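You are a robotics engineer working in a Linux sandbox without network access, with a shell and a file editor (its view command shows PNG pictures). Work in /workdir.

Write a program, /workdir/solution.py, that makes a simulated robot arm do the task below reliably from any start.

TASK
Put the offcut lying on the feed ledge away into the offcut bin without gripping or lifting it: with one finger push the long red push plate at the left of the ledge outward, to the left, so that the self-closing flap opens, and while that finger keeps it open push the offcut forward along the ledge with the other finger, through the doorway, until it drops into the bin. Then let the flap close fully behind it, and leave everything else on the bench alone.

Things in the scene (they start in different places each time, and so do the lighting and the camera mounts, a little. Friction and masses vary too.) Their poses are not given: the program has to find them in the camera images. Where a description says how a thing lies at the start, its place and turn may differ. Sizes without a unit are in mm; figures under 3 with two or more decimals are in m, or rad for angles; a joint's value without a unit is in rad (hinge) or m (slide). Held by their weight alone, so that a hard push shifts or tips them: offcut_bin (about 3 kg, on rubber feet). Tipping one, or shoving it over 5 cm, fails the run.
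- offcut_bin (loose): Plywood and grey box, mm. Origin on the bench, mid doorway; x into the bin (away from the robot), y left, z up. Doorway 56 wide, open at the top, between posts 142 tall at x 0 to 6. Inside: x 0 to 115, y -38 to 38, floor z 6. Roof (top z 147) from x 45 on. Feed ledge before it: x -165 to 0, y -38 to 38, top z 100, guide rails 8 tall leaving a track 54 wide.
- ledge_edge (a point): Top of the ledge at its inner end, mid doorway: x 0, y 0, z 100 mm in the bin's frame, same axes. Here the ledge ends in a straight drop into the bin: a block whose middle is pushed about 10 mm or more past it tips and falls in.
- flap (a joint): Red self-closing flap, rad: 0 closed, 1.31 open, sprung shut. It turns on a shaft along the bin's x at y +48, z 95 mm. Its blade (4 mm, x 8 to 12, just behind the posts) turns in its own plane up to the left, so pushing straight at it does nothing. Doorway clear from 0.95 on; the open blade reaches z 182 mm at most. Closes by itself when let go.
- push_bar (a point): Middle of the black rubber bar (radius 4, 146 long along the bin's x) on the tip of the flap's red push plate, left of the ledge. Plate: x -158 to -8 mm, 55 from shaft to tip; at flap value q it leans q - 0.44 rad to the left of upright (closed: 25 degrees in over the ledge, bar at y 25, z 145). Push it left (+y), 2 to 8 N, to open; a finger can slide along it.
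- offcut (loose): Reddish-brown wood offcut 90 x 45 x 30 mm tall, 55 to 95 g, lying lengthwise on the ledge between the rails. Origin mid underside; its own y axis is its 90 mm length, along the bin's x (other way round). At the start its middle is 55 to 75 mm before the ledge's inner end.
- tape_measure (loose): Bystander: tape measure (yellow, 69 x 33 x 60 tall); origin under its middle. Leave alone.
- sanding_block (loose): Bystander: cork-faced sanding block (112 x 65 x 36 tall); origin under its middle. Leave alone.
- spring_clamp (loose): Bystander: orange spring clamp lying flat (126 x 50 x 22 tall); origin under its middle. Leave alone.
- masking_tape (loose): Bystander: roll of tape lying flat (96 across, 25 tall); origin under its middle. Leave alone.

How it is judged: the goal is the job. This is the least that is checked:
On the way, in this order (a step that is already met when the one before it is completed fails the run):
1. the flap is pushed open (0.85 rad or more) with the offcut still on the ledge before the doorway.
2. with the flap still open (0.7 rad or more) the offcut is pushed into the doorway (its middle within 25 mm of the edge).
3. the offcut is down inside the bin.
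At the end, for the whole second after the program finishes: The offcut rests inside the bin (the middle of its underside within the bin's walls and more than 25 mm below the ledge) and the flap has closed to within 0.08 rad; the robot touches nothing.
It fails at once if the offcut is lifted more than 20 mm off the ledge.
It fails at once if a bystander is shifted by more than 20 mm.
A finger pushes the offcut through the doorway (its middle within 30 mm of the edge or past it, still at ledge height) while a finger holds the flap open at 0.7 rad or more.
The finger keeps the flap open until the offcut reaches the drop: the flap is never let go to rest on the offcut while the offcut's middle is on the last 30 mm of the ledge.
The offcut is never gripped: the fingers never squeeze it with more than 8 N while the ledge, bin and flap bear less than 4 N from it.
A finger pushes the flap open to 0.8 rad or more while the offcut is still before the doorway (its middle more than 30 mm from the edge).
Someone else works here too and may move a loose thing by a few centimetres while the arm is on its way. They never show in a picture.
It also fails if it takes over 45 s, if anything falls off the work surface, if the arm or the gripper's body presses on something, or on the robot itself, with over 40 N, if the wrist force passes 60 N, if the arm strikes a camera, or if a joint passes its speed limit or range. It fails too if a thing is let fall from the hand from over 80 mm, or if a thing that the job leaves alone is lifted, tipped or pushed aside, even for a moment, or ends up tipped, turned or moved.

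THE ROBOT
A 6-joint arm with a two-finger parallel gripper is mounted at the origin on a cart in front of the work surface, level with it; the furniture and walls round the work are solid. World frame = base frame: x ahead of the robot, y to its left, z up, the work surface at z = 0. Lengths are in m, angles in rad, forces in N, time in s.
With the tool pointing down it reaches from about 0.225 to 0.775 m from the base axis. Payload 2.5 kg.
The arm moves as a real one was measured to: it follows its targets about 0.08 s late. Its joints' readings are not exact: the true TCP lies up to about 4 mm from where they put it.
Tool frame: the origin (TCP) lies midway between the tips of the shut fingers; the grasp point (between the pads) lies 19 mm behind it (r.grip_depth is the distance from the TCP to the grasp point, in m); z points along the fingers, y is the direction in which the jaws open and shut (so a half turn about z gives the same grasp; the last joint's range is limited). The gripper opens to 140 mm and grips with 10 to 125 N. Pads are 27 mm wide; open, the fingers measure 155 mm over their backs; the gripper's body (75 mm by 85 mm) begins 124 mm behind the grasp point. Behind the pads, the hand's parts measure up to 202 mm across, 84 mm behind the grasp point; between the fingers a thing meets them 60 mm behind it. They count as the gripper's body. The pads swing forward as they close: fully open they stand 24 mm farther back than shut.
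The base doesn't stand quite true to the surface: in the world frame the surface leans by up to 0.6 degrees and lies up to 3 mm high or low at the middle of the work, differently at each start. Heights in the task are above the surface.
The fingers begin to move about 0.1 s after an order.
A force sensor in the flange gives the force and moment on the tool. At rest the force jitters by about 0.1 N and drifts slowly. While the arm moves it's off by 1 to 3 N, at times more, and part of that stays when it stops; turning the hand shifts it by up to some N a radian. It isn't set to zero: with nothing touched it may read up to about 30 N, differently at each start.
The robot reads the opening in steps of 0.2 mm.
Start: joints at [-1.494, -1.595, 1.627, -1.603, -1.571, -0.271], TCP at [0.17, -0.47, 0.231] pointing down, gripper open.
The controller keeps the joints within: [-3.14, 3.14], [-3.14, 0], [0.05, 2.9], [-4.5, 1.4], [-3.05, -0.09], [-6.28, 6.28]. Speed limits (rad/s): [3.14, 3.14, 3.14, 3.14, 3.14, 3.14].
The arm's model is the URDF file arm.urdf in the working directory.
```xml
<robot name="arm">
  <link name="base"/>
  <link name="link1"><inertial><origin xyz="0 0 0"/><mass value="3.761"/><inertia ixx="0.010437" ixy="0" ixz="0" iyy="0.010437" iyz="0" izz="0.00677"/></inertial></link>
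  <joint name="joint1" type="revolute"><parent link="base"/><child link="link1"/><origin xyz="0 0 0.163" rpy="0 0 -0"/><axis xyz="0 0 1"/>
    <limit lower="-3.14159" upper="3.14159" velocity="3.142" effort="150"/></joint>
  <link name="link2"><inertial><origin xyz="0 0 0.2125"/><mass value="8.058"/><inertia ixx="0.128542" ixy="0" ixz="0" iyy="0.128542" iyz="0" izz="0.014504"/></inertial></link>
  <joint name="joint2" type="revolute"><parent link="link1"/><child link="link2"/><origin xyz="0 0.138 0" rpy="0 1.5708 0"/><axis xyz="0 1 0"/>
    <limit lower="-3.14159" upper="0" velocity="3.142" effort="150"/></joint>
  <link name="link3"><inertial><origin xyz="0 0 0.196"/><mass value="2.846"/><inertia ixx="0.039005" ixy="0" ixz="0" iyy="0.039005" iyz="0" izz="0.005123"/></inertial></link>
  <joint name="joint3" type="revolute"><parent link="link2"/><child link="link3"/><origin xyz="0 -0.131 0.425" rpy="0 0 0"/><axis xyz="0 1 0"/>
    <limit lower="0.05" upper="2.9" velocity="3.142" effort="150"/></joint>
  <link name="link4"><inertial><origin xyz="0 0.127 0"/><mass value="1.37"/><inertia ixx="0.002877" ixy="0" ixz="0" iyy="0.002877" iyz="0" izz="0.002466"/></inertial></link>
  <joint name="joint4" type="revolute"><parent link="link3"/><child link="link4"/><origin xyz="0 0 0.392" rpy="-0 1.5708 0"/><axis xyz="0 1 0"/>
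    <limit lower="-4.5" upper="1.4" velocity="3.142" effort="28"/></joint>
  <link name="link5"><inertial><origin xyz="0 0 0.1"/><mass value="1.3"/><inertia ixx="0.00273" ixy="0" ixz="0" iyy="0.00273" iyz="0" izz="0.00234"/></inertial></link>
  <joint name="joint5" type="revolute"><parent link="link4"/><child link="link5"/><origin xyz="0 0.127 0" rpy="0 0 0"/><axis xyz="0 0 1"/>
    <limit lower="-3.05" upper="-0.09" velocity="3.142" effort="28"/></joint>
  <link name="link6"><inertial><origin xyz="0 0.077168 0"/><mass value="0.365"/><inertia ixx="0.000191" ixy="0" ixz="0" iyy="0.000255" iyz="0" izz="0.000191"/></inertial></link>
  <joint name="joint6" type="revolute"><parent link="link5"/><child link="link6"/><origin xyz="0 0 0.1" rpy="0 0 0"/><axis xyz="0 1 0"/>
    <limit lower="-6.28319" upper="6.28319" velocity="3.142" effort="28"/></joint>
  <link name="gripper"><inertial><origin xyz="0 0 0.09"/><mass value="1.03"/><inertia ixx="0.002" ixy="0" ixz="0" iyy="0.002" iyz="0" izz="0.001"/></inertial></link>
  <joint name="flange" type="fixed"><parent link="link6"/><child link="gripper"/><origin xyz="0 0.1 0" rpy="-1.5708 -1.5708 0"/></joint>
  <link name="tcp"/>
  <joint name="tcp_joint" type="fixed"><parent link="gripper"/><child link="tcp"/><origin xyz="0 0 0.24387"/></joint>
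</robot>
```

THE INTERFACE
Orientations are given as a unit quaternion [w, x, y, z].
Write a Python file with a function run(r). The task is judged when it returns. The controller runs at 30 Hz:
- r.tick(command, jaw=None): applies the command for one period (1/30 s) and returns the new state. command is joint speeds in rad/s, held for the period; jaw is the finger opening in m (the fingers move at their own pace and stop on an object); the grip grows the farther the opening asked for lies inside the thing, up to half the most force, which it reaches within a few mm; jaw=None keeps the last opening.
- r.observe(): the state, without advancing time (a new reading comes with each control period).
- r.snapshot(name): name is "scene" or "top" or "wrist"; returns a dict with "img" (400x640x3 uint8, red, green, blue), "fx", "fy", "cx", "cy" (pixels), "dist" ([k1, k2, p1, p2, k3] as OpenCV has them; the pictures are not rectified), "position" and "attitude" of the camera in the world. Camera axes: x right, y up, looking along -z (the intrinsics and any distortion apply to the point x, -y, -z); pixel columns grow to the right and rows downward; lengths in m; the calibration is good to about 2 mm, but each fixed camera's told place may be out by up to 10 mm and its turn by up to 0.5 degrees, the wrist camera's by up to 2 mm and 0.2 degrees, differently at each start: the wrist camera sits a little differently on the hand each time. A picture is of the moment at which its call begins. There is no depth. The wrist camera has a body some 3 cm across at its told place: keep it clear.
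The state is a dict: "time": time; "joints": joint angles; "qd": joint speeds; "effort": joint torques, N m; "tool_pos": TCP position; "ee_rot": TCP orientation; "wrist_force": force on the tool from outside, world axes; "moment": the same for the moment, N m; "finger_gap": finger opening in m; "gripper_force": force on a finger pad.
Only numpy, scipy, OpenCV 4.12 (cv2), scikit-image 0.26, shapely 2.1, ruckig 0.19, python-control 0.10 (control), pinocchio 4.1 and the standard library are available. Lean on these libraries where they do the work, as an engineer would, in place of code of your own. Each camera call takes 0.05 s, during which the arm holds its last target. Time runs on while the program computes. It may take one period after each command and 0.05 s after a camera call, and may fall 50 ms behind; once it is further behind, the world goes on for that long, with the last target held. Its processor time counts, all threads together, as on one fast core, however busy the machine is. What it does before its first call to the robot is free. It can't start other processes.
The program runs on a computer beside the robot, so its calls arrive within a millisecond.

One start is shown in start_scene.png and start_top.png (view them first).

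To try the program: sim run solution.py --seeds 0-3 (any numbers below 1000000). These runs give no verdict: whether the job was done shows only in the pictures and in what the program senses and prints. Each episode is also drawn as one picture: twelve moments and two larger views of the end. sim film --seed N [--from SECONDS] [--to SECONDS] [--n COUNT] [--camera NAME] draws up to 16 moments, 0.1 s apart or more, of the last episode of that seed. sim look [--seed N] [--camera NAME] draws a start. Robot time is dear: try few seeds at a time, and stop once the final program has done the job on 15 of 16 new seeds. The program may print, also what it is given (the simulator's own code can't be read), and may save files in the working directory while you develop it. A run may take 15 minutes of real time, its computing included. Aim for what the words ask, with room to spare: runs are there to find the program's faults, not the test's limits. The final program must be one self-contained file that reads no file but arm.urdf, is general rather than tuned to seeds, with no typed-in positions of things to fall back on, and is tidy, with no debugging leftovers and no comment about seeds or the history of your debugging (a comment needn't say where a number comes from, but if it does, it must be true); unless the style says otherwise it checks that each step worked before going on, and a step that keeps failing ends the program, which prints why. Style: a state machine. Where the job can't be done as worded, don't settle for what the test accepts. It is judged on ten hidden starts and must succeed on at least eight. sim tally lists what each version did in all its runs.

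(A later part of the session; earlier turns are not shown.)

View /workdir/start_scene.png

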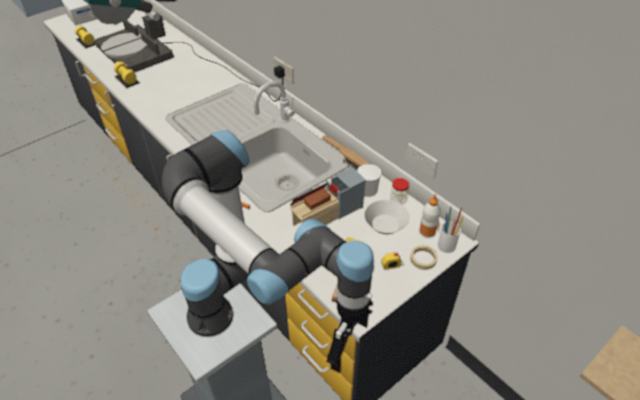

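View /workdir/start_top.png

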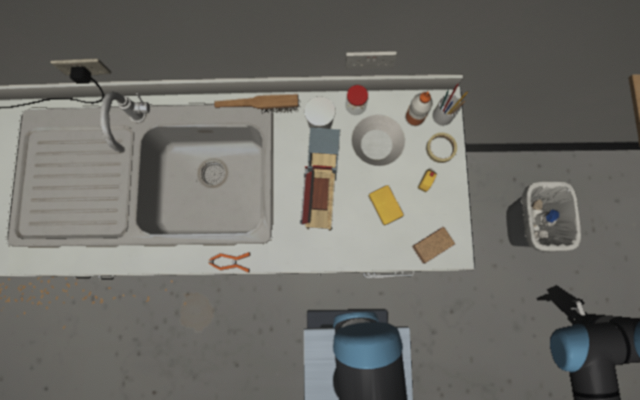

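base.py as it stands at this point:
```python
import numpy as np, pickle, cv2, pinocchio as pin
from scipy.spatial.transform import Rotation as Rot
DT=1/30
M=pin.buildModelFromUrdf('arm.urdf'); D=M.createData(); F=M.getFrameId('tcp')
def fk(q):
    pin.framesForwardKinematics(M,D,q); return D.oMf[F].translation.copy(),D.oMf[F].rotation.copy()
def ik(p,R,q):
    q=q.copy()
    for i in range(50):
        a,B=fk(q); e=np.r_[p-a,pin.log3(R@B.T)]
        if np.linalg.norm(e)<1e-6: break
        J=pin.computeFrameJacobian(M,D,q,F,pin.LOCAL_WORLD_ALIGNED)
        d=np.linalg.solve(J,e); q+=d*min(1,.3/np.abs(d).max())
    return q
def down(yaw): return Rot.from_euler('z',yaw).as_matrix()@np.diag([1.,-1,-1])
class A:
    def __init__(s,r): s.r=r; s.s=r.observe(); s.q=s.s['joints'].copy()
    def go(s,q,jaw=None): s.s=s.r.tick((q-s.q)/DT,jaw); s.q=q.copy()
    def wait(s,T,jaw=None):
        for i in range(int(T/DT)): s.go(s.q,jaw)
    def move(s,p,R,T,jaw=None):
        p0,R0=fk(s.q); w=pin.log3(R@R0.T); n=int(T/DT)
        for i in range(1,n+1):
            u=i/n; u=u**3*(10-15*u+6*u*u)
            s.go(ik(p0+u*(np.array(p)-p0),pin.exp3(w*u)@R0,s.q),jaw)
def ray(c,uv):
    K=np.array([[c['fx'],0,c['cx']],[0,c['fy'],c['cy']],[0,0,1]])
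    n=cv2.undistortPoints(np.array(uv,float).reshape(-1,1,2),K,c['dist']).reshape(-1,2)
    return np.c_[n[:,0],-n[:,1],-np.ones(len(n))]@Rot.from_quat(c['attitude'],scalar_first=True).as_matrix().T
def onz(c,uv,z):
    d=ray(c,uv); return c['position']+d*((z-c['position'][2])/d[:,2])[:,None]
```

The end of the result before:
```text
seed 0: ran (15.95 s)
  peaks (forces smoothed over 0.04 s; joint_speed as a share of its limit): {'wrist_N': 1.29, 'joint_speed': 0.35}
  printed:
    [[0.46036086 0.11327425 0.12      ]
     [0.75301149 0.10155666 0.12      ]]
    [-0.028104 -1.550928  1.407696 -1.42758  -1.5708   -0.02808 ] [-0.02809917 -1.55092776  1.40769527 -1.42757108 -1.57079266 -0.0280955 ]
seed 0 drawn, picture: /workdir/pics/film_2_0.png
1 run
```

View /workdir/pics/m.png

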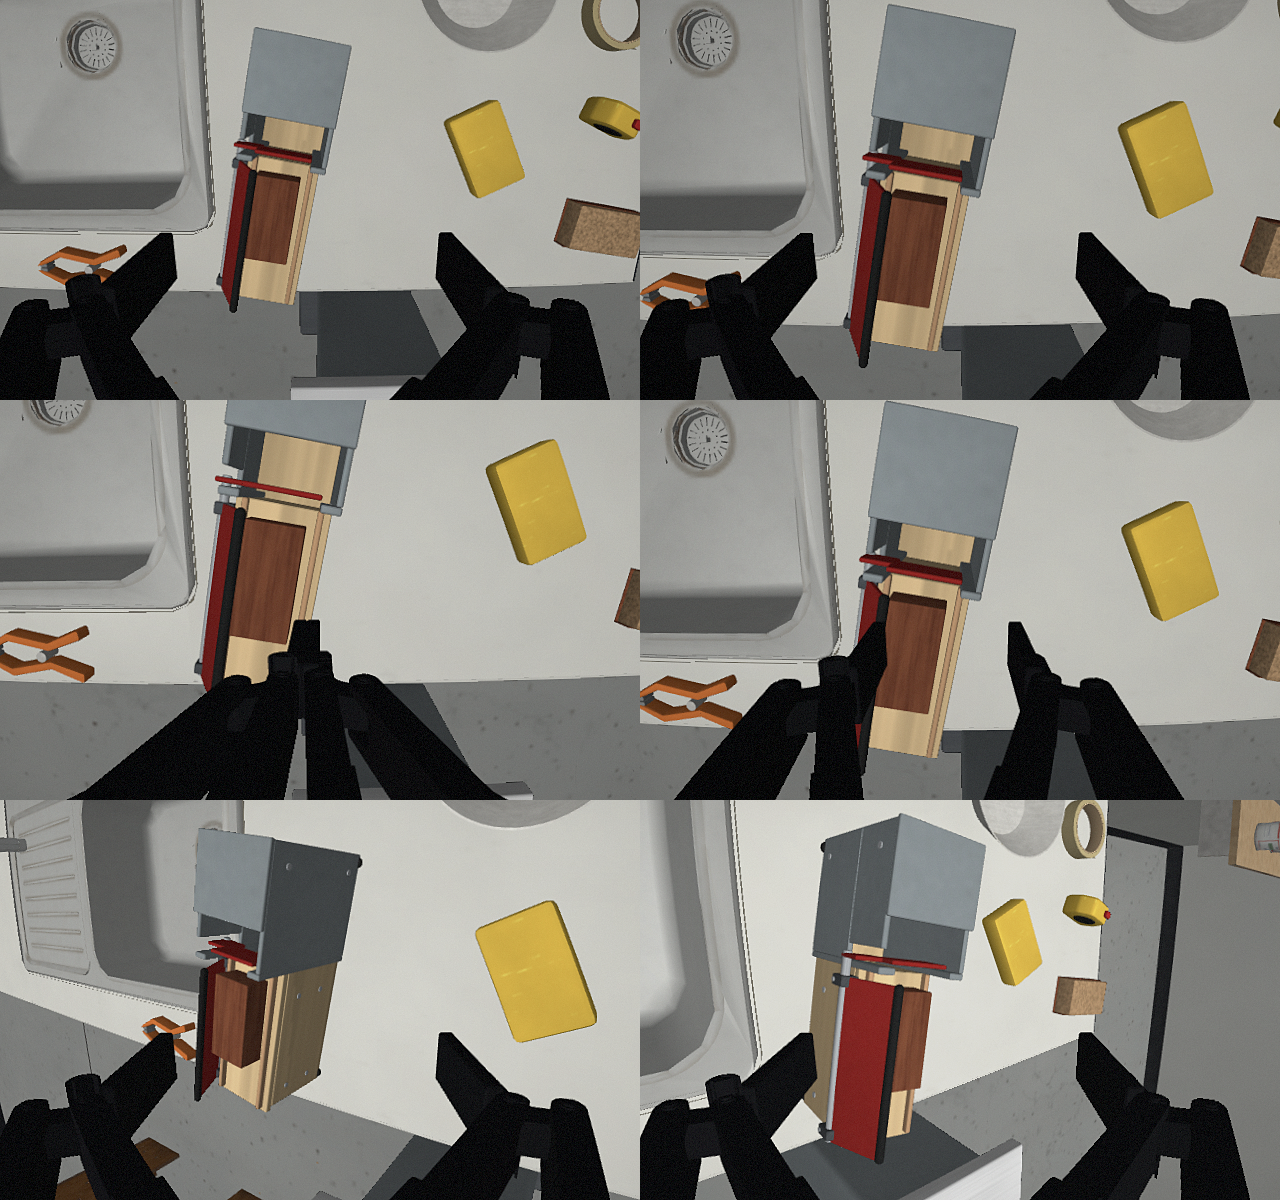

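```bash
cd /workdir; python -c "
import pickle,cv2,numpy as np
o=pickle.load(open('d/ex1.pkl','rb'));I=[c['img'][...,::-1] for c,s in o[1:]]
z=lambda i,x:cv2.resize(i[:,x:x+220],None,fx=3,fy=3,interpolation=cv2.INTER_CUBIC)
cv2.imwrite('pics/m.png',np.hstack([z(I[1],180),z(I[4],170),z(I[5],150)]))
cv2.imwrite('pics/m2.png',cv2.resize((255*(I[2][180:,150:470]/255.)**.4).astype('uint8'),None,fx=3,fy=3,interpolation=cv2.INTER_CUBIC))"
```

View /workdir/pics/m.png

View /workdir/pics/film_2_0.png

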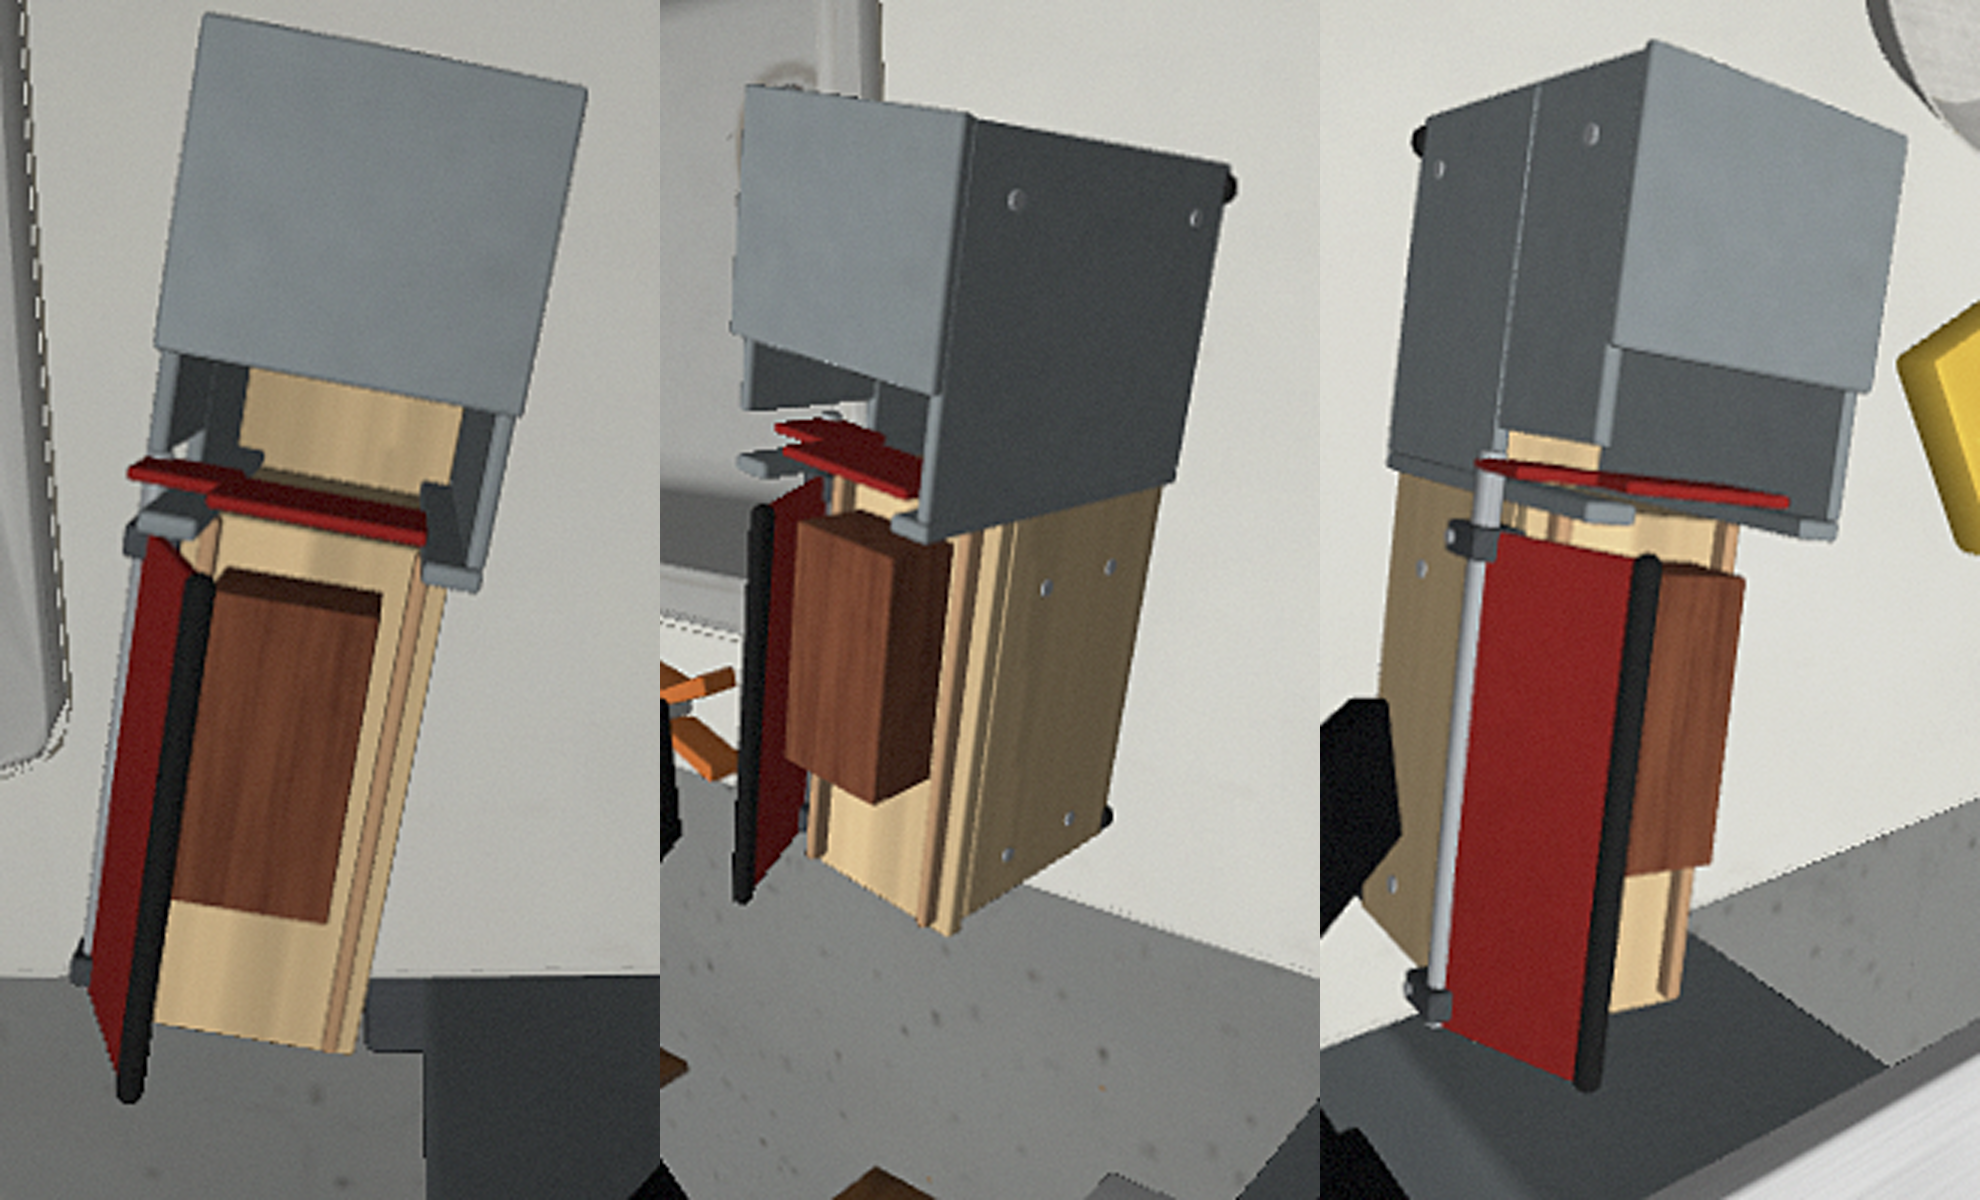

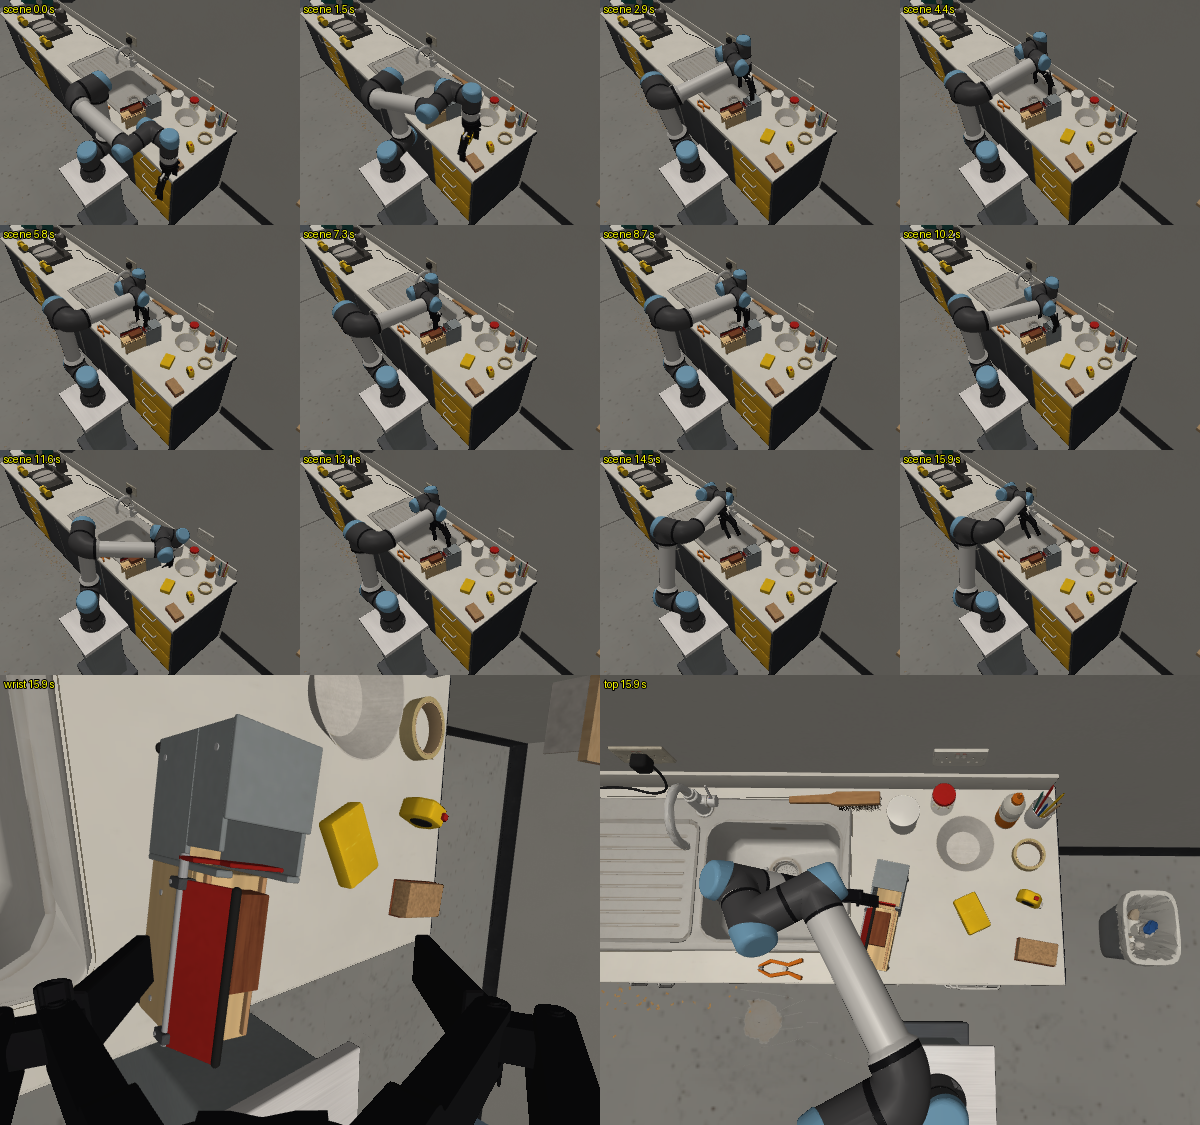

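```bash
cd /workdir; cat > an1.py <<'E'
from base import *
from scipy.optimize import least_squares
o=pickle.load(open('d/ex1.pkl','rb'))
for c,s in o[1:]:
    R=Rot.from_quat(s['ee_rot'],scalar_first=True).as_matrix()
    print((R.T@(c['position']-s['tool_pos'])*1000).round(2), s['finger_gap'], (s['tool_pos']-fk(s['joints'])[0]).round(5), s['wrist_force'].round(1))
def tri(obs):
    A=np.zeros((3,3));b=np.zeros(3)
    for i,uv in obs:
        c=o[i][0];d=ray(c,[uv])[0];d/=np.linalg.norm(d);P=np.eye(3)-np.outer(d,d);A+=P;b+=P@c['position']
    return np.linalg.solve(A,b)
f=lambda a,b,c:[(2,(180+(a[0]-1)/3,(a[1]-1)/3)),(5,(170+(b[0]-661)/3,(b[1]-1)/3)),(6,(150+(c[0]-1321)/3,(c[1]-1)/3))]
P={'roofFL':f((204,12),(747,85),(1651,40)),'roofFR':f((588,88),(972,114),(1908,137)),'roofNL':f((154,346),(731,331),(1613,344)),'roofNR':f((523,415),(938,395),(1871,392)),'barN':f((129,1092),(743,893),(1587,1080)),'barF':f((201,587),(762,514),(1647,567)),'ledgeNR':f((354,1053),(953,936),(1680,997))}
P={k:tri(v) for k,v in P.items()}
d=P['barF']-P['barN'];yaw=np.arctan2(d[1],d[0]);Rz=Rot.from_euler('z',yaw).as_matrix()
org=(P['roofNL']+P['roofNR'])/2-Rz@[.045,0,.147];print(org,yaw)
for k,v in P.items():print(k,(Rz.T@(v-org)*1000).round(1))
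cv2.imwrite('pics/m.png',cv2.resize(o[0][0]['img'][60:280,200:480,::-1],None,fx=4,fy=4,interpolation=cv2.INTER_CUBIC))
im=o[2][0]['img']
for n,(u,v) in dict(roof=(300,70),wood=(260,322),off=(270,250),red=(226,260),bar=(236,270),bench=(420,200),blade=(280,170),floor=(300,140)).items():print(n,im[v-1:v+2,u-1:u+2].mean((0,1)).round())
for i in (1,3,4):
    c,s=o[i];R=Rot.from_quat(s['ee_rot'],scalar_first=True).as_matrix()
    g=c['img'].max(2)<35
    for lo,hi in ((140,320),(320,500)) if i==1 else ((225,260),(360,400)) if i==4 else ((280,340),):
        sub=g[210:250,lo:hi];rows=np.where(sub.sum(1)>8)[0];v=rows[0];us=np.where(sub[v+1])[0]+lo
        dd=ray(c,[(us.min()-.5,v+209.5),(us.max()+.5,v+209.5)])@R;p=R.T@(c['position']-s['tool_pos'])
        print(i,v+210,us.min(),us.max(),((p+dd*((.0135-p[0])/dd[:,0])[:,None])*1000).round(1).tolist())
E
python an1.py
```

View /workdir/pics/m.png

```text
[  80.67    8.72 -223.95] 0.139932 [0.e+00 0.e+00 1.e-05] [-4.2  2.2 -9.3]
[  80.67    8.73 -223.95] 0.139932 [0.e+00 0.e+00 1.e-05] [-4.1  2.4 -8.7]
[  80.67    8.73 -223.95] 0.0 [0.e+00 0.e+00 1.e-05] [-3.3  2.4 -8.7]
[  80.67    8.72 -223.95] 0.070044 [0.e+00 0.e+00 1.e-05] [-4.4  2.4 -9.3]
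[  80.67    8.73 -223.95] 0.139932 [ 0.e+00 -0.e+00  1.e-05] [-3.8  2.8 -7.4]
[  80.67    8.73 -223.95] 0.139932 [0. 0. 0.] [ -3.9   1.3 -10.8]
[0.51667296 0.1511523  0.00261266] -0.18860832203601016
roofFL [119.6  44.1 147.4]
roofFR [119.9 -44.  145.5]
roofNL [ 45.   43.9 147.9]
roofNR [ 45.  -43.9 146.1]
barN [-156.7   25.   147.2]
barF [-10.3  25.  146.7]
ledgeNR [-164.9  -37.5  100.4]
roof [123. 130. 133.]
wood [178. 155. 118.]
off [108.  64.  45.]
red [99. 27. 25.]
bar [25. 27. 27.]
bench [183. 183. 177.]
blade [101.  27.  25.]
floor [180. 157. 119.]
1 233 159 247 [[13.5, -76.2, -29.9], [13.5, -29.9, -29.1]]
1 233 439 452 [[13.5, 68.0, -29.3], [13.5, 75.3, -29.5]]
3 220 295 319 [[13.5, -7.3, -6.5], [13.5, 6.8, -6.4]]
4 210 237 247 [[13.5, -44.6, 14.2], [13.5, -37.8, 14.2]]
4 222 369 380 [[13.5, 34.0, -10.3], [13.5, 40.7, -10.3]]
```

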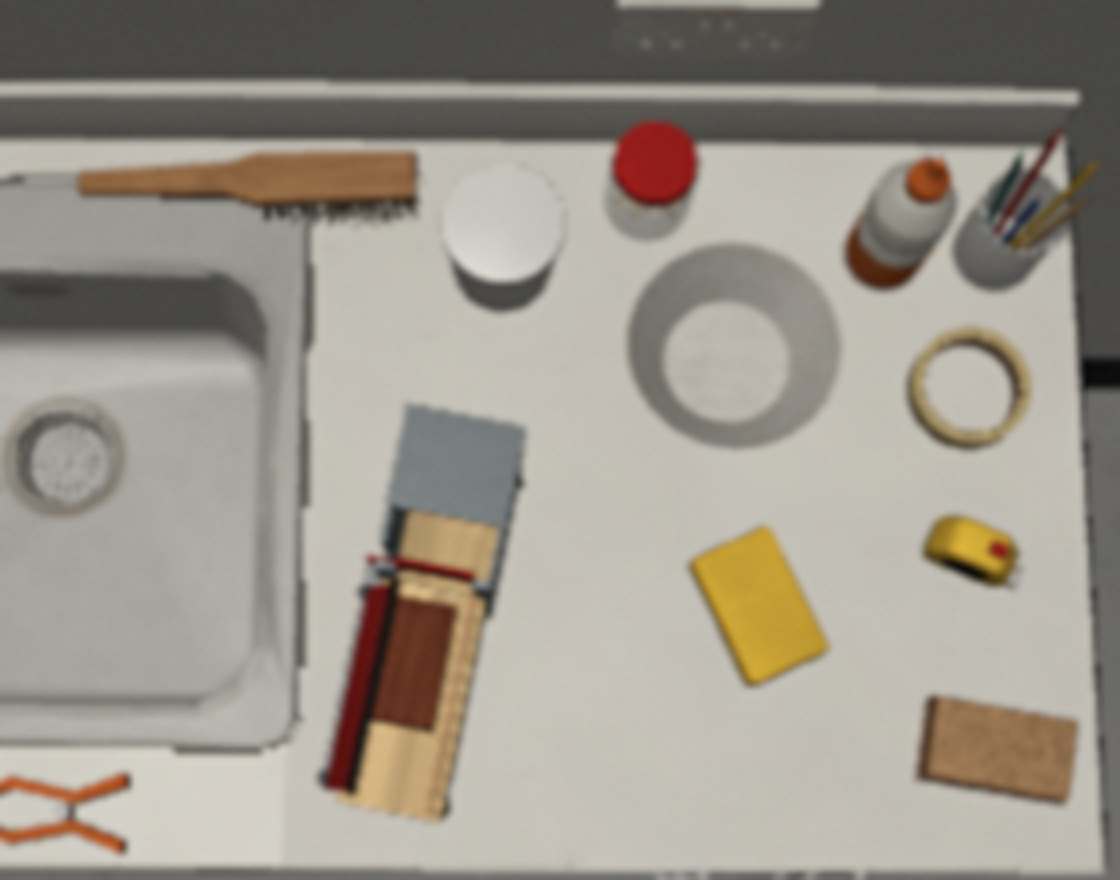

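```bash
cd /workdir; cat > solution.py <<'E'
"""Push the offcut into its bin with one finger while the other holds the flap open.

The jaws keep one fixed opening, so nothing is ever gripped. The hand comes down
behind the offcut and slides left: the left finger opens the push plate and the
right one arrives in the middle of the track. Sliding forward then feeds the
offcut through the doorway. Lengths are in m; the bin's frame is the task's.
"""
import cv2
import numpy as np
import pinocchio as pin
import ruckig
from scipy.ndimage import map_coordinates
from scipy.optimize import least_squares
from scipy.spatial.transform import Rotation

DT = 1 / 30
MM = 1e-3

# The bin, in its own frame.
LEDGE_Z, LEDGE_REAR, LEDGE_HALF = 0.100, -0.165, 0.038
ROOF_Z, ROOF_NEAR, ROOF_FAR, ROOF_HALF = 0.147, 0.045, 0.120, 0.044
SHAFT_Y, SHAFT_Z = 0.048, 0.095
PLATE_LENGTH, PLATE_HALF, PLATE_LEAN = 0.055, 0.002, -0.44
BAR_REAR, BAR_FRONT, BAR_RADIUS = -0.156, -0.010, 0.004
OFFCUT_TOP, OFFCUT_LENGTH = 0.130, 0.090

# The hand.
FULL_GAP, WORK_GAP = 0.140, 0.062
TIP_SETBACK = 0.0035        # how far the tips stand behind the TCP at WORK_GAP
FINGER_THICK, PAD_HALF = 0.0075, 0.0135
ROLL = 0.19                 # raises the left tip, for more leverage on the plate

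# The plan. Hand places are those of the left fingertip's outer edge.
LOOK_AT = np.array([-0.010, 0.010, 0.210])      # TCP for a view of the whole bin
HOVER_Z, WORK_Z = 0.170, 0.127
ENTRY_Y = 0.008
ENTRY_ROOM = 0.008          # between the pad and the offcut's rear end
PUSH_ENDS = (-0.022, -0.012)    # the pad's leading edge, first and second try
FLAP_AIM, FLAP_CLEAR, FLAP_SHUT = 1.13, 1.0, 0.08
MAX_TRIES = 4
TIME_LIMIT = 40.0


class Failure(Exception):
    """The job cannot go on."""


# ---------------------------------------------------------------- geometry

def pose_of(params):
    """Pose from x, y, z, yaw and, optionally, pitch and roll."""
    angles = np.r_[params[3:], 0, 0][:3]
    return pin.SE3(Rotation.from_euler("ZYX", angles).as_matrix(), np.array(params[:3]))


def to_world(pose, points):
    return np.asarray(points) @ pose.rotation.T + pose.translation


def grid(*axes):
    """All combinations of the axes' values, as an array of rows."""
    return np.stack(np.meshgrid(*axes, indexing="ij"), -1).reshape(-1, len(axes))


def on_plate(flap, along=PLATE_LENGTH):
    """(y, z) of a point on the push plate; the bar by default."""
    lean = flap + PLATE_LEAN
    return SHAFT_Y + along * np.sin(lean), SHAFT_Z + along * np.cos(lean)


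def holding_y(flap):
    """Where the left fingertip, at WORK_Z, holds the flap at this angle."""
    lean = flap + PLATE_LEAN
    return SHAFT_Y + (WORK_Z - SHAFT_Z) * np.tan(lean) - PLATE_HALF / np.cos(lean)


POINT_DOWN = np.diag([1.0, -1.0, -1.0])     # the wrist camera is on the bin's far side


def look_pose(bin_pose, offset=(0, 0, 0)):
    return bin_pose * pin.SE3(POINT_DOWN, LOOK_AT + offset)


def work_pose(bin_pose, tip):
    """TCP pose that puts the left fingertip's outer edge at `tip`."""
    turn = Rotation.from_euler("x", ROLL).as_matrix() @ POINT_DOWN
    tip_in_tool = np.array([0, -WORK_GAP / 2 - FINGER_THICK, -TIP_SETBACK])
    return bin_pose * pin.SE3(turn, np.asarray(tip) - turn @ tip_in_tool)


# ---------------------------------------------------------------- vision

class View:
    """A picture and the camera that took it."""

    def __init__(self, shot):
        self.rgb = cv2.GaussianBlur(shot["img"].astype(np.float32), (0, 0), 0.7)
        self.matrix = np.array([[shot["fx"], 0, shot["cx"]], [0, shot["fy"], shot["cy"]], [0, 0, 1]])
        self.dist = np.asarray(shot["dist"], float)
        self.position = np.asarray(shot["position"], float)
        attitude = Rotation.from_quat(shot["attitude"], scalar_first=True).as_matrix()
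        self.axes = attitude @ np.diag([1.0, -1.0, -1.0])

    def project(self, points):
        """Pixels of world points (radial distortion; written out to take large batches)."""
        local = (points - self.position) @ self.axes
        flat = local[..., :2] / local[..., 2:]
        r2 = np.minimum((flat ** 2).sum(-1, keepdims=True), 1.5)
        k1, k2, _, _, k3 = self.dist
        flat = flat * (1 + r2 * (k1 + r2 * (k2 + r2 * k3)))
        return flat * self.matrix.diagonal()[:2] + self.matrix[:2, 2]

    def on_level(self, pixels, z):
        """World points at height z seen at these pixels."""
        flat = cv2.undistortPoints(pixels.astype(float)[:, None], self.matrix, self.dist)[:, 0]
        rays = np.c_[flat, np.ones(len(flat))] @ self.axes.T
        return self.position + rays * ((z - self.position[2]) / rays[:, 2:])

    def contains(self, pixels, margin=8):
        size = np.array(self.rgb.shape[1::-1])
        return np.all((pixels > margin) & (pixels < size - margin), -1)

    def colours(self, pixels, order=1):
        where = [pixels[..., 1], pixels[..., 0]]
        return np.stack([map_coordinates(self.rgb[..., c], where, order=order, mode="nearest")
                         for c in range(3)], -1)

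    def colours_at(self, pose, points):
        return self.colours(self.project(to_world(pose, points)))


def redness(rgb):
    return (rgb[..., 0] + 2) / (rgb[..., 1] + 2)


def is_red(rgb):
    return (redness(rgb) > 2.2) & (rgb[..., 0] > 35)


def is_offcut(rgb):
    return (redness(rgb) > 1.38) & (redness(rgb) < 2.4) & (rgb[..., 0] > 25)


def bin_template():
    """Points of the bin that show from above, and their rough colours."""
    grey, wood, brown = (123, 130, 133), (180, 157, 119), (108, 64, 45)
    red, black = (99, 27, 25), (25, 27, 27)
    length = np.linspace(-0.150, -0.016, 10)
    patches = [
        (grid(np.linspace(0.050, 0.115, 4), np.linspace(-0.039, 0.039, 5), [ROOF_Z]), grey),
        (grid(np.linspace(-0.160, -0.015, 12), [-0.033], [LEDGE_Z + 0.004]), wood),
        (grid([-0.160, -0.148], np.linspace(-0.022, 0.012, 4), [LEDGE_Z]), wood),
        (grid(np.linspace(-0.092, -0.038, 4), [-0.014, 0, 0.012], [OFFCUT_TOP]), brown),
        (grid(length, *on_plate(0, 0.020)), red),
        (grid(length, *on_plate(0)), black),
        (grid([0.010], np.linspace(-0.020, 0.020, 5), [0.135]), red),
    ]
    points = np.vstack([p for p, _ in patches])
    shades = np.log(np.vstack([np.tile(c, (len(p), 1)) for p, c in patches]) + 10.0)
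    shades -= shades.mean(0)
    return points, shades / np.linalg.norm(shades)


TEMPLATE_POINTS, TEMPLATE_SHADES = bin_template()


def best_match(view, places):
    """The row (x, y, yaw) of `places` that correlates best with the template, and its score."""
    x, y, yaw = places.T[..., None]
    px, py, pz = TEMPLATE_POINTS.T
    cos, sin = np.cos(yaw), np.sin(yaw)
    points = np.stack(np.broadcast_arrays(x + cos * px - sin * py, y + sin * px + cos * py, pz), -1)
    shades = np.log(view.colours(view.project(points), order=0) + 10)
    shades -= shades.mean(1, keepdims=True)
    scores = (shades * TEMPLATE_SHADES).sum((1, 2)) / (np.linalg.norm(shades, axis=(1, 2)) + 1e-6)
    return places[scores.argmax()], scores.max()


def search_bin(view, samples):
    """Rough (x, y, yaw) of the bin and a score, trying red pixels as the plate's middle."""
    pixels = np.argwhere(is_red(view.rgb))[:, ::-1]
    if not len(pixels):
        return None, 0.0
    plate_y, plate_z = on_plate(0, 0.020)
    plate_x = (BAR_REAR + BAR_FRONT) / 2
    spots = view.on_level(pixels, plate_z)[:, :2]
    spots = np.unique(np.round(spots / 0.006), axis=0) * 0.006
    spots = spots[::1 + len(spots) // samples]
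    places = []
    for yaw in np.radians(np.arange(-45, 46, 5)):
        shift = pose_of([0, 0, 0, yaw]).rotation[:2, :2] @ [plate_x, plate_y]
        places.append(np.c_[spots - shift, np.full(len(spots), yaw)])
    place, score = best_match(view, np.vstack(places))
    steps = np.arange(-3, 4)
    for step in (4 * MM, 2 * MM, MM):
        place, score = best_match(view, place + grid(steps, steps, steps) * [step, step, 6 * step])
    return place, score


def bin_edges(camera):
    """Sample points, directions and edge numbers of the outline seen from `camera` (bin frame)."""
    bar = np.array(on_plate(0))
    sight = bar - camera[1:]
    side = BAR_RADIUS * np.array([-sight[1], sight[0]]) / np.linalg.norm(sight)
    lines = [
        ((ROOF_NEAR, -ROOF_HALF, ROOF_Z), (ROOF_FAR, -ROOF_HALF, ROOF_Z)),
        ((ROOF_NEAR, ROOF_HALF, ROOF_Z), (ROOF_FAR, ROOF_HALF, ROOF_Z)),
        ((ROOF_FAR, -ROOF_HALF, ROOF_Z), (ROOF_FAR, ROOF_HALF, ROOF_Z)),
        ((ROOF_NEAR, -ROOF_HALF, ROOF_Z), (ROOF_NEAR, ROOF_HALF, ROOF_Z)),
        ((LEDGE_REAR, -0.027, LEDGE_Z), (LEDGE_REAR, 0.015, LEDGE_Z)),
        ((LEDGE_REAR, -LEDGE_HALF, LEDGE_Z), (-0.020, -LEDGE_HALF, LEDGE_Z)),
        ((BAR_REAR, *(bar + side)), (BAR_FRONT, *(bar + side))),
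        ((BAR_REAR, *(bar - side)), (BAR_FRONT, *(bar - side))),
    ]
    count = 16
    start, end = np.array(lines).transpose(1, 0, 2)
    points = np.linspace(0.9 * start + 0.1 * end, 0.1 * start + 0.9 * end, count, axis=1)
    return points.reshape(-1, 3), np.repeat(end - start, count, 0), np.repeat(np.arange(len(lines)), count)


def fit_bin(view, place):
    """Refine a rough place on the picture's edges. Returns the pose, or None for a poor fit."""
    params = np.array([place[0], place[1], 0, place[2], 0, 0])
    points, directions, edge = bin_edges(pose_of(params).actInv(view.position))
    for reach in (8, 5, 3):
        pose = pose_of(params)
        pixels = view.project(to_world(pose, points))
        along = view.project(to_world(pose, points + 0.01 * directions)) - pixels
        normals = along[:, ::-1] * [1, -1] / np.linalg.norm(along, axis=1, keepdims=True)
        offsets = np.arange(-reach, reach + 0.1, 0.25)
        profile = np.sqrt(view.colours(pixels[:, None] + offsets[:, None] * normals[:, None]))
        contrast = np.linalg.norm(profile[:, 4:] - profile[:, :-4], axis=2)
        found = pixels + offsets[2:-2][contrast.argmax(1), None] * normals
        usable = view.contains(pixels) & (contrast.max(1) > 0.25)

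        def misses(p):
            return ((view.project(to_world(pose_of(p), points)) - found) * normals).sum(1)

        def residuals(p):
            return np.r_[misses(p)[usable], p[2] / 0.01, p[4:] / 0.003]

        params = least_squares(residuals, params, loss="soft_l1", f_scale=0.5, x_scale=0.01).x
    agrees = usable & (np.abs(misses(params)) < 1.5)
    good_edges = np.bincount(edge, agrees) > 0.5 * np.bincount(edge)
    return pose_of(params) if good_edges.sum() >= len(good_edges) - 1 and abs(params[2]) < 0.012 else None


def offcut_rear(view, bin_pose):
    """x of the offcut's rear end on the ledge, or None if it is not there."""
    xs, ys = np.arange(LEDGE_REAR - 0.01, -0.02, 0.5 * MM), np.linspace(-0.014, 0.006, 9)
    colours = view.colours_at(bin_pose, grid(xs, ys, [OFFCUT_TOP]))
    covered = is_offcut(colours).reshape(len(xs), -1).mean(1) > 0.6
    run = 40
    solid = np.flatnonzero(np.convolve(covered, np.ones(run), "valid") == run)
    return xs[solid[0]] if len(solid) else None


def flap_angle(view, bin_pose, from_x=BAR_REAR + 0.01):
    """The flap's angle, from the black bar's place ahead of from_x; None if it does not show."""
    angles = np.arange(-0.25, 1.5, 0.01)
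    xs = np.linspace(from_x, BAR_FRONT - 0.005, 24)
    bars = np.stack(on_plate(angles), -1)
    sight = bars - bin_pose.actInv(view.position)[1:]
    side = BAR_RADIUS * sight[:, ::-1] * [-1, 1] / np.linalg.norm(sight, axis=1, keepdims=True)
    across = np.array([-1.2, -0.8, 0, 0.8, 1.2])
    points = np.empty((len(angles), len(across), len(xs), 3))
    points[..., 0] = xs
    points[..., 1:] = (bars[:, None] + across[:, None] * side[:, None])[:, :, None]
    pixels = view.project(to_world(bin_pose, points))
    seen = view.contains(pixels).all((0, 1))
    if seen.sum() < 4:
        return None
    shade = np.median(np.log(view.colours(pixels[:, :, seen])[..., 0] + 10), axis=2)
    contrast = np.minimum(shade[:, 0], shade[:, -1]) - shade[:, 1:-1].max(1)
    if contrast.max() < 0.15:
        return None
    return angles[contrast > 0.7 * contrast.max()].mean()


def offcut_share(view, bin_pose, xs, z):
    """How much of a patch on the bin's middle line shows the offcut's colour."""
    return is_offcut(view.colours_at(bin_pose, grid(xs, np.linspace(-0.015, 0.015, 7), [z]))).mean()


# ---------------------------------------------------------------- motion

class Arm:
    """Smooth joint and straight-line moves, the latter with a force guard."""

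    def __init__(self, robot):
        self.robot = robot
        self.model = pin.buildModelFromUrdf("arm.urdf")
        self.data = self.model.createData()
        self.tcp = self.model.getFrameId("tcp")
        self.state = robot.observe()
        self.target = np.array(self.state["joints"])
        self.jaw = FULL_GAP
        self.force_zero = np.zeros(3)
        self.recent_forces = [np.array(self.state["wrist_force"])]

    def pose(self, joints=None):
        pin.framesForwardKinematics(self.model, self.data, self.target if joints is None else joints)
        return self.data.oMf[self.tcp].copy()

    def solve(self, goal):
        joints = self.target.copy()
        for _ in range(100):
            error = pin.log6(self.pose(joints).actInv(goal)).vector
            if np.linalg.norm(error) < 1e-6:
                if np.all((joints > self.model.lowerPositionLimit) & (joints < self.model.upperPositionLimit)):
                    return joints
                break
            jacobian = pin.computeFrameJacobian(self.model, self.data, joints, self.tcp, pin.LOCAL)
            step = np.linalg.lstsq(jacobian, error, rcond=None)[0]
            joints += step * min(1, 0.2 / np.abs(step).max())
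        raise Failure("the bin is out of the arm's reach")

    def step(self, joints):
        self.state = self.robot.tick((joints - self.target) / DT, self.jaw)
        self.target = joints
        self.recent_forces = self.recent_forces[-2:] + [np.array(self.state["wrist_force"])]

    def wait(self, seconds):
        for _ in range(round(seconds / DT)):
            self.step(self.target)

    def tare(self):
        self.force_zero = np.mean(self.recent_forces, 0)

    def force(self):
        return np.mean(self.recent_forces, 0) - self.force_zero

    @staticmethod
    def profile(start, end, speed, acceleration):
        """Jerk-limited positions from start to end, one for each period."""
        size = len(start)
        request, trajectory = ruckig.InputParameter(size), ruckig.Trajectory(size)
        request.current_position, request.target_position = list(start), list(end)
        request.max_velocity = [speed] * size
        request.max_acceleration = [acceleration] * size
        request.max_jerk = [6 * acceleration] * size
        request.synchronization = ruckig.Synchronization.Phase
        ruckig.Ruckig(size).calculate(request, trajectory)
        times = np.minimum(np.arange(DT, trajectory.duration + DT, DT), trajectory.duration)
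        return [np.array(trajectory.at_time(t)[0]) for t in times]

    def swing(self, goal):
        for joints in self.profile(self.target, self.solve(goal), 1.0, 1.8):
            self.step(joints)

    def slide(self, goal, speed=0.15, max_force=None):
        """Move in a straight line. Returns False if the force guard stopped the move."""
        start = self.pose()
        shift = goal.translation - start.translation
        turn = pin.log3(start.rotation.T @ goal.rotation)
        length = max(np.linalg.norm(shift), 0.25 * np.linalg.norm(turn), MM)
        for share in self.profile([0.0], [length], speed, 4 * speed):
            share = share[0] / length
            self.step(self.solve(pin.SE3(start.rotation @ pin.exp3(share * turn),
                                         start.translation + share * shift)))
            if max_force and np.linalg.norm(self.force()) > max_force:
                return False
        return True

    def look(self):
        """A wrist picture, once the arm has settled."""
        self.wait(0.3)
        return View(self.robot.snapshot("wrist"))


# ---------------------------------------------------------------- state machine

class Job:
    """Each state is a method that checks its own result and returns the next state."""

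    def __init__(self, robot):
        self.robot = robot
        self.arm = Arm(robot)
        self.bin = None         # the bin's pose
        self.rear = None        # x of the offcut's rear end
        self.tip = None         # the left fingertip's latest goal, while it is down at the ledge
        self.failures = {}

    def run(self):
        state = self.find
        try:
            while state:
                if self.arm.state["time"] > TIME_LIMIT:
                    raise Failure("out of time")
                state = state()
        except Failure as failure:
            self.withdraw()
            print(f"Stopped in state '{state.__name__}': {failure}")

    def retry(self, why, state):
        self.failures[why] = self.failures.get(why, 0) + 1
        if self.failures[why] >= MAX_TRIES:
            raise Failure(why)
        print(f"Trying again: {why}")
        return state

    def move_tip(self, speed, max_force=None, **changes):
        self.tip.update(changes)
        return self.arm.slide(work_pose(self.bin, [self.tip[axis] for axis in "xyz"]), speed, max_force)

    def withdraw(self):
        """Let the plate back gently, then lift the fingers clear."""
        if self.tip is None:
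            return
        here = self.bin.actInv(self.arm.pose().translation)
        goal = self.bin.actInv(work_pose(self.bin, [self.tip[axis] for axis in "xyz"]).translation)
        self.tip = {axis: self.tip[axis] + off for axis, off in zip("xyz", here - goal)}
        if self.tip["y"] > ENTRY_Y + MM:
            self.move_tip(0.05, x=self.tip["x"] - 0.004, y=ENTRY_Y)
        self.move_tip(0.12, z=HOVER_Z + 0.02)
        self.tip = None

    def find(self):
        """Find the bin with the top camera and bring the hand over it."""
        place, score = search_bin(View(self.robot.snapshot("top")), samples=400)
        if score < 0.7:
            self.arm.wait(0.3)
            return self.retry("the top camera does not show the bin", self.find)
        self.bin = pose_of([place[0], place[1], 0, place[2]])
        self.arm.swing(look_pose(self.bin, (0, 0, 0.07)))
        return self.survey

    def measure_bin(self):
        view = self.arm.look()
        place, score = search_bin(view, samples=200)
        return view, fit_bin(view, place) if score > 0.7 else None

    def survey(self):
        """Find the bin again from high up, as it may have been moved meanwhile."""
        self.arm.jaw = FULL_GAP
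        self.arm.slide(look_pose(self.bin, (0, 0, 0.07)))
        _, pose = self.measure_bin()
        if pose is None:
            return self.retry("the wrist camera does not show the bin", self.survey)
        self.bin = pose
        return self.measure

    def measure(self):
        """Measure the bin and the offcut from close by."""
        self.arm.jaw = FULL_GAP
        self.arm.slide(look_pose(self.bin))
        view, pose = self.measure_bin()
        if pose is None:
            return self.retry("the bin's outline does not fit the picture", self.survey)
        moved = np.linalg.norm(pose.translation - self.bin.translation)
        self.bin = pose
        if moved > 0.010:
            return self.retry("the bin has moved", self.measure)
        self.rear = offcut_rear(view, self.bin)
        if self.rear is None:
            return self.retry("the offcut does not show on the ledge", self.measure)
        return self.enter

    def unmoved(self):
        """Whether the bar and the offcut still show where they were measured."""
        view = self.arm.look()
        rear, flap = offcut_rear(view, self.bin), flap_angle(view, self.bin, self.rear + 0.01)
        return rear is not None and flap is not None and abs(rear - self.rear) < 0.004 and abs(flap) < 0.1

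    def enter(self):
        """Lower the left finger behind the offcut, beside the push plate."""
        self.arm.jaw = WORK_GAP
        self.tip = dict(x=self.rear - ENTRY_ROOM - PAD_HALF, y=ENTRY_Y, z=HOVER_Z)
        self.move_tip(0.15)
        ready = self.unmoved()
        if abs(self.arm.state["finger_gap"] - WORK_GAP) > 0.003:
            raise Failure("the jaws did not reach their working gap")
        self.arm.tare()
        if ready and self.move_tip(0.04, max_force=7, z=WORK_Z) and self.unmoved():
            return self.open_flap
        self.withdraw()
        return self.retry("the way down behind the offcut is not as measured", self.survey)

    def open_flap(self):
        """Slide left until the picture shows the doorway clear."""
        self.arm.tare()
        y = holding_y(FLAP_AIM)
        for _ in range(MAX_TRIES):
            if not self.move_tip(0.04, max_force=16, y=y):
                break
            flap = flap_angle(self.arm.look(), self.bin, self.tip["x"] + 0.03)
            if flap is None or flap < 0.7:
                break
            if flap >= FLAP_CLEAR:
                return self.push
            y += min(holding_y(FLAP_AIM) - holding_y(flap), 0.004)
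        self.withdraw()
        return self.retry("the flap did not open", self.survey)

    def push(self):
        """Slide forward, holding the flap, until the offcut has left the ledge."""
        for end in PUSH_ENDS:
            if not self.move_tip(0.05, max_force=20, x=end - PAD_HALF):
                raise Failure("the offcut jams on its way into the bin")
            self.arm.wait(0.4)
            view = self.arm.look()
            if offcut_share(view, self.bin, np.linspace(end + 0.004, -0.002, 5), LEDGE_Z) < 0.2:
                return self.release
        raise Failure("the offcut does not drop off the ledge")

    def release(self):
        self.withdraw()
        return self.verify

    def verify(self):
        """See that the offcut lies in the bin and that the flap has closed."""
        self.arm.slide(look_pose(self.bin, (-0.06, 0, 0)))
        self.arm.jaw = FULL_GAP
        self.arm.wait(0.5)
        view = self.arm.look()
        if offcut_rear(view, self.bin) is not None:
            return self.retry("the offcut is still on the ledge", self.measure)
        flap = flap_angle(view, self.bin)
        if flap is None or abs(flap) > FLAP_SHUT:
            return self.retry("the flap has not closed", self.verify)
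        if offcut_share(view, self.bin, np.linspace(0.018, 0.040, 8), ROOF_Z) < 0.15:
            return self.retry("the offcut does not show inside the bin", self.verify)
        print("Done: the offcut is in the bin and the flap has closed.")
        return None


def run(r):
    Job(r).run()
E
cat > t1.py <<'E'
import pickle,time
from solution import *
o=pickle.load(open('d/ex1.pkl','rb'))
for i in (0,1,2):
    v=View(o[i][0]);t=time.time();p,s=search_bin(v,400 if i==0 else 200);print(p,s,time.time()-t)
    if i:
        t=time.time();P=fit_bin(v,p);print(P.translation,Rotation.from_matrix(P.rotation).as_euler('ZYX'),time.time()-t,offcut_rear(v,P),flap_angle(v,P))
for i in (3,4,5,6):
    v=View(o[i][0]);print(offcut_rear(v,P),flap_angle(v,P,-.1))
for k in range(1,7):
    c=dict(o[0][0]);c['img']=cv2.imread(f'pics/look_{k}.png')[...,::-1];print(search_bin(View(c),400), is_red(View(c).rgb).sum())
E
python t1.py
```

```text
[ 0.5228832   0.1477058  -0.22253293] 0.9658145542624141 0.07719707489013672
[ 0.5168832   0.1517058  -0.18653293] 0.9965039440162913 0.04829001426696777
[0.51659247 0.15178516 0.00464113] [-0.19123136 -0.00126949  0.00038808] 0.015773534774780273 -0.10249999999999995 2.220446049250313e-16
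[ 0.5168832   0.1507058  -0.18653293] 0.9959652625289604 0.04475569725036621
[0.51642809 0.15143477 0.00333932] [-0.19087952 -0.00067983  0.00051175] 0.014840364456176758 -0.10299999999999995 2.220446049250313e-16
-0.10299999999999995 2.220446049250313e-16
-0.10299999999999995 None
-0.10349999999999995 0.02000000000000024
-0.10299999999999995 -0.014999999999999791
(array([0.63259488, 0.1785314 , 0.19853293]), np.float64(0.9623514721013532)) 592
(array([ 0.6048832 ,  0.1337058 , -0.15653293]), np.float64(0.951421970900543)) 606
(array([0.571     , 0.16251879, 0.036     ]), np.float64(0.9699321819795902)) 586
(array([ 0.6058832 ,  0.1107058 , -0.14453293]), np.float64(0.9679460499139633)) 642
(array([ 0.61024315,  0.0924351 , -0.06926646]), np.float64(0.9564150374730562)) 581
(array([ 0.92420366, -0.09859573, -0.7221317 ]), np.float64(0.35706937176850245)) 292
```

```bash
cd /workdir; python -c "
import cv2,numpy as np
for k in range(1,7):
    im=cv2.imread(f'pics/look_{k}.png')[...,::-1].astype(float);b=cv2.GaussianBlur(im,(0,0),.7)[205,270:345];i=((b[:,0]+2)/(b[:,1]+2)).argmax();print(k,b[i-3:i+14].round().astype(int).tolist())
cv2.imwrite('pics/m.png',np.hstack([cv2.resize(cv2.imread(f'pics/look_{k}.png')[110:250,270:360],None,fx=5,fy=5) for k in (4,5,6)]))"
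```

View /workdir/pics/m.png

```text
1 [[99, 87, 81], [72, 44, 41], [60, 18, 16], [58, 11, 9], [59, 11, 9], [56, 12, 10], [46, 13, 11], [33, 16, 14], [32, 21, 18], [49, 29, 22], [72, 40, 26], [86, 45, 28], [87, 45, 28], [83, 43, 26], [83, 43, 26], [84, 45, 27], [84, 46, 29]]
2 [[141, 93, 92], [130, 49, 48], [127, 28, 26], [125, 23, 21], [115, 22, 20], [89, 21, 20], [56, 21, 19], [46, 26, 21], [67, 37, 25], [90, 47, 31], [97, 49, 32], [96, 48, 32], [96, 49, 32], [98, 50, 33], [99, 51, 33], [99, 51, 33], [98, 50, 33]]
3 [[113, 88, 88], [91, 48, 48], [81, 23, 22], [78, 16, 14], [74, 16, 14], [61, 17, 16], [44, 20, 19], [41, 26, 22], [61, 35, 26], [86, 45, 30], [99, 51, 34], [101, 52, 34], [100, 51, 33], [99, 50, 33], [100, 51, 33], [103, 53, 34], [105, 54, 35]]
4 [[110, 71, 73], [101, 36, 37], [100, 20, 19], [99, 17, 16], [95, 17, 15], [79, 16, 15], [53, 15, 15], [35, 17, 16], [42, 24, 19], [63, 34, 23], [79, 41, 27], [83, 43, 28], [81, 41, 27], [81, 41, 27], [83, 43, 28], [85, 44, 29], [85, 44, 29]]
5 [[88, 62, 67], [69, 25, 26], [64, 12, 11], [64, 11, 10], [60, 11, 10], [49, 11, 11], [34, 13, 13], [30, 18, 16], [46, 27, 21], [67, 36, 25], [79, 42, 28], [81, 42, 28], [81, 42, 28], [83, 43, 29], [85, 45, 30], [86, 46, 31], [84, 44, 30]]
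6 [[120, 109, 112], [96, 69, 72], [84, 44, 44], [81, 38, 37], [79, 38, 37], [72, 39, 38], [59, 40, 39], [51, 41, 40], [56, 45, 42], [71, 50, 43], [83, 54, 45], [87, 55, 45], [86, 55, 45], [88, 56, 46], [89, 57, 46], [90, 57, 46], [88, 57, 46]]
```

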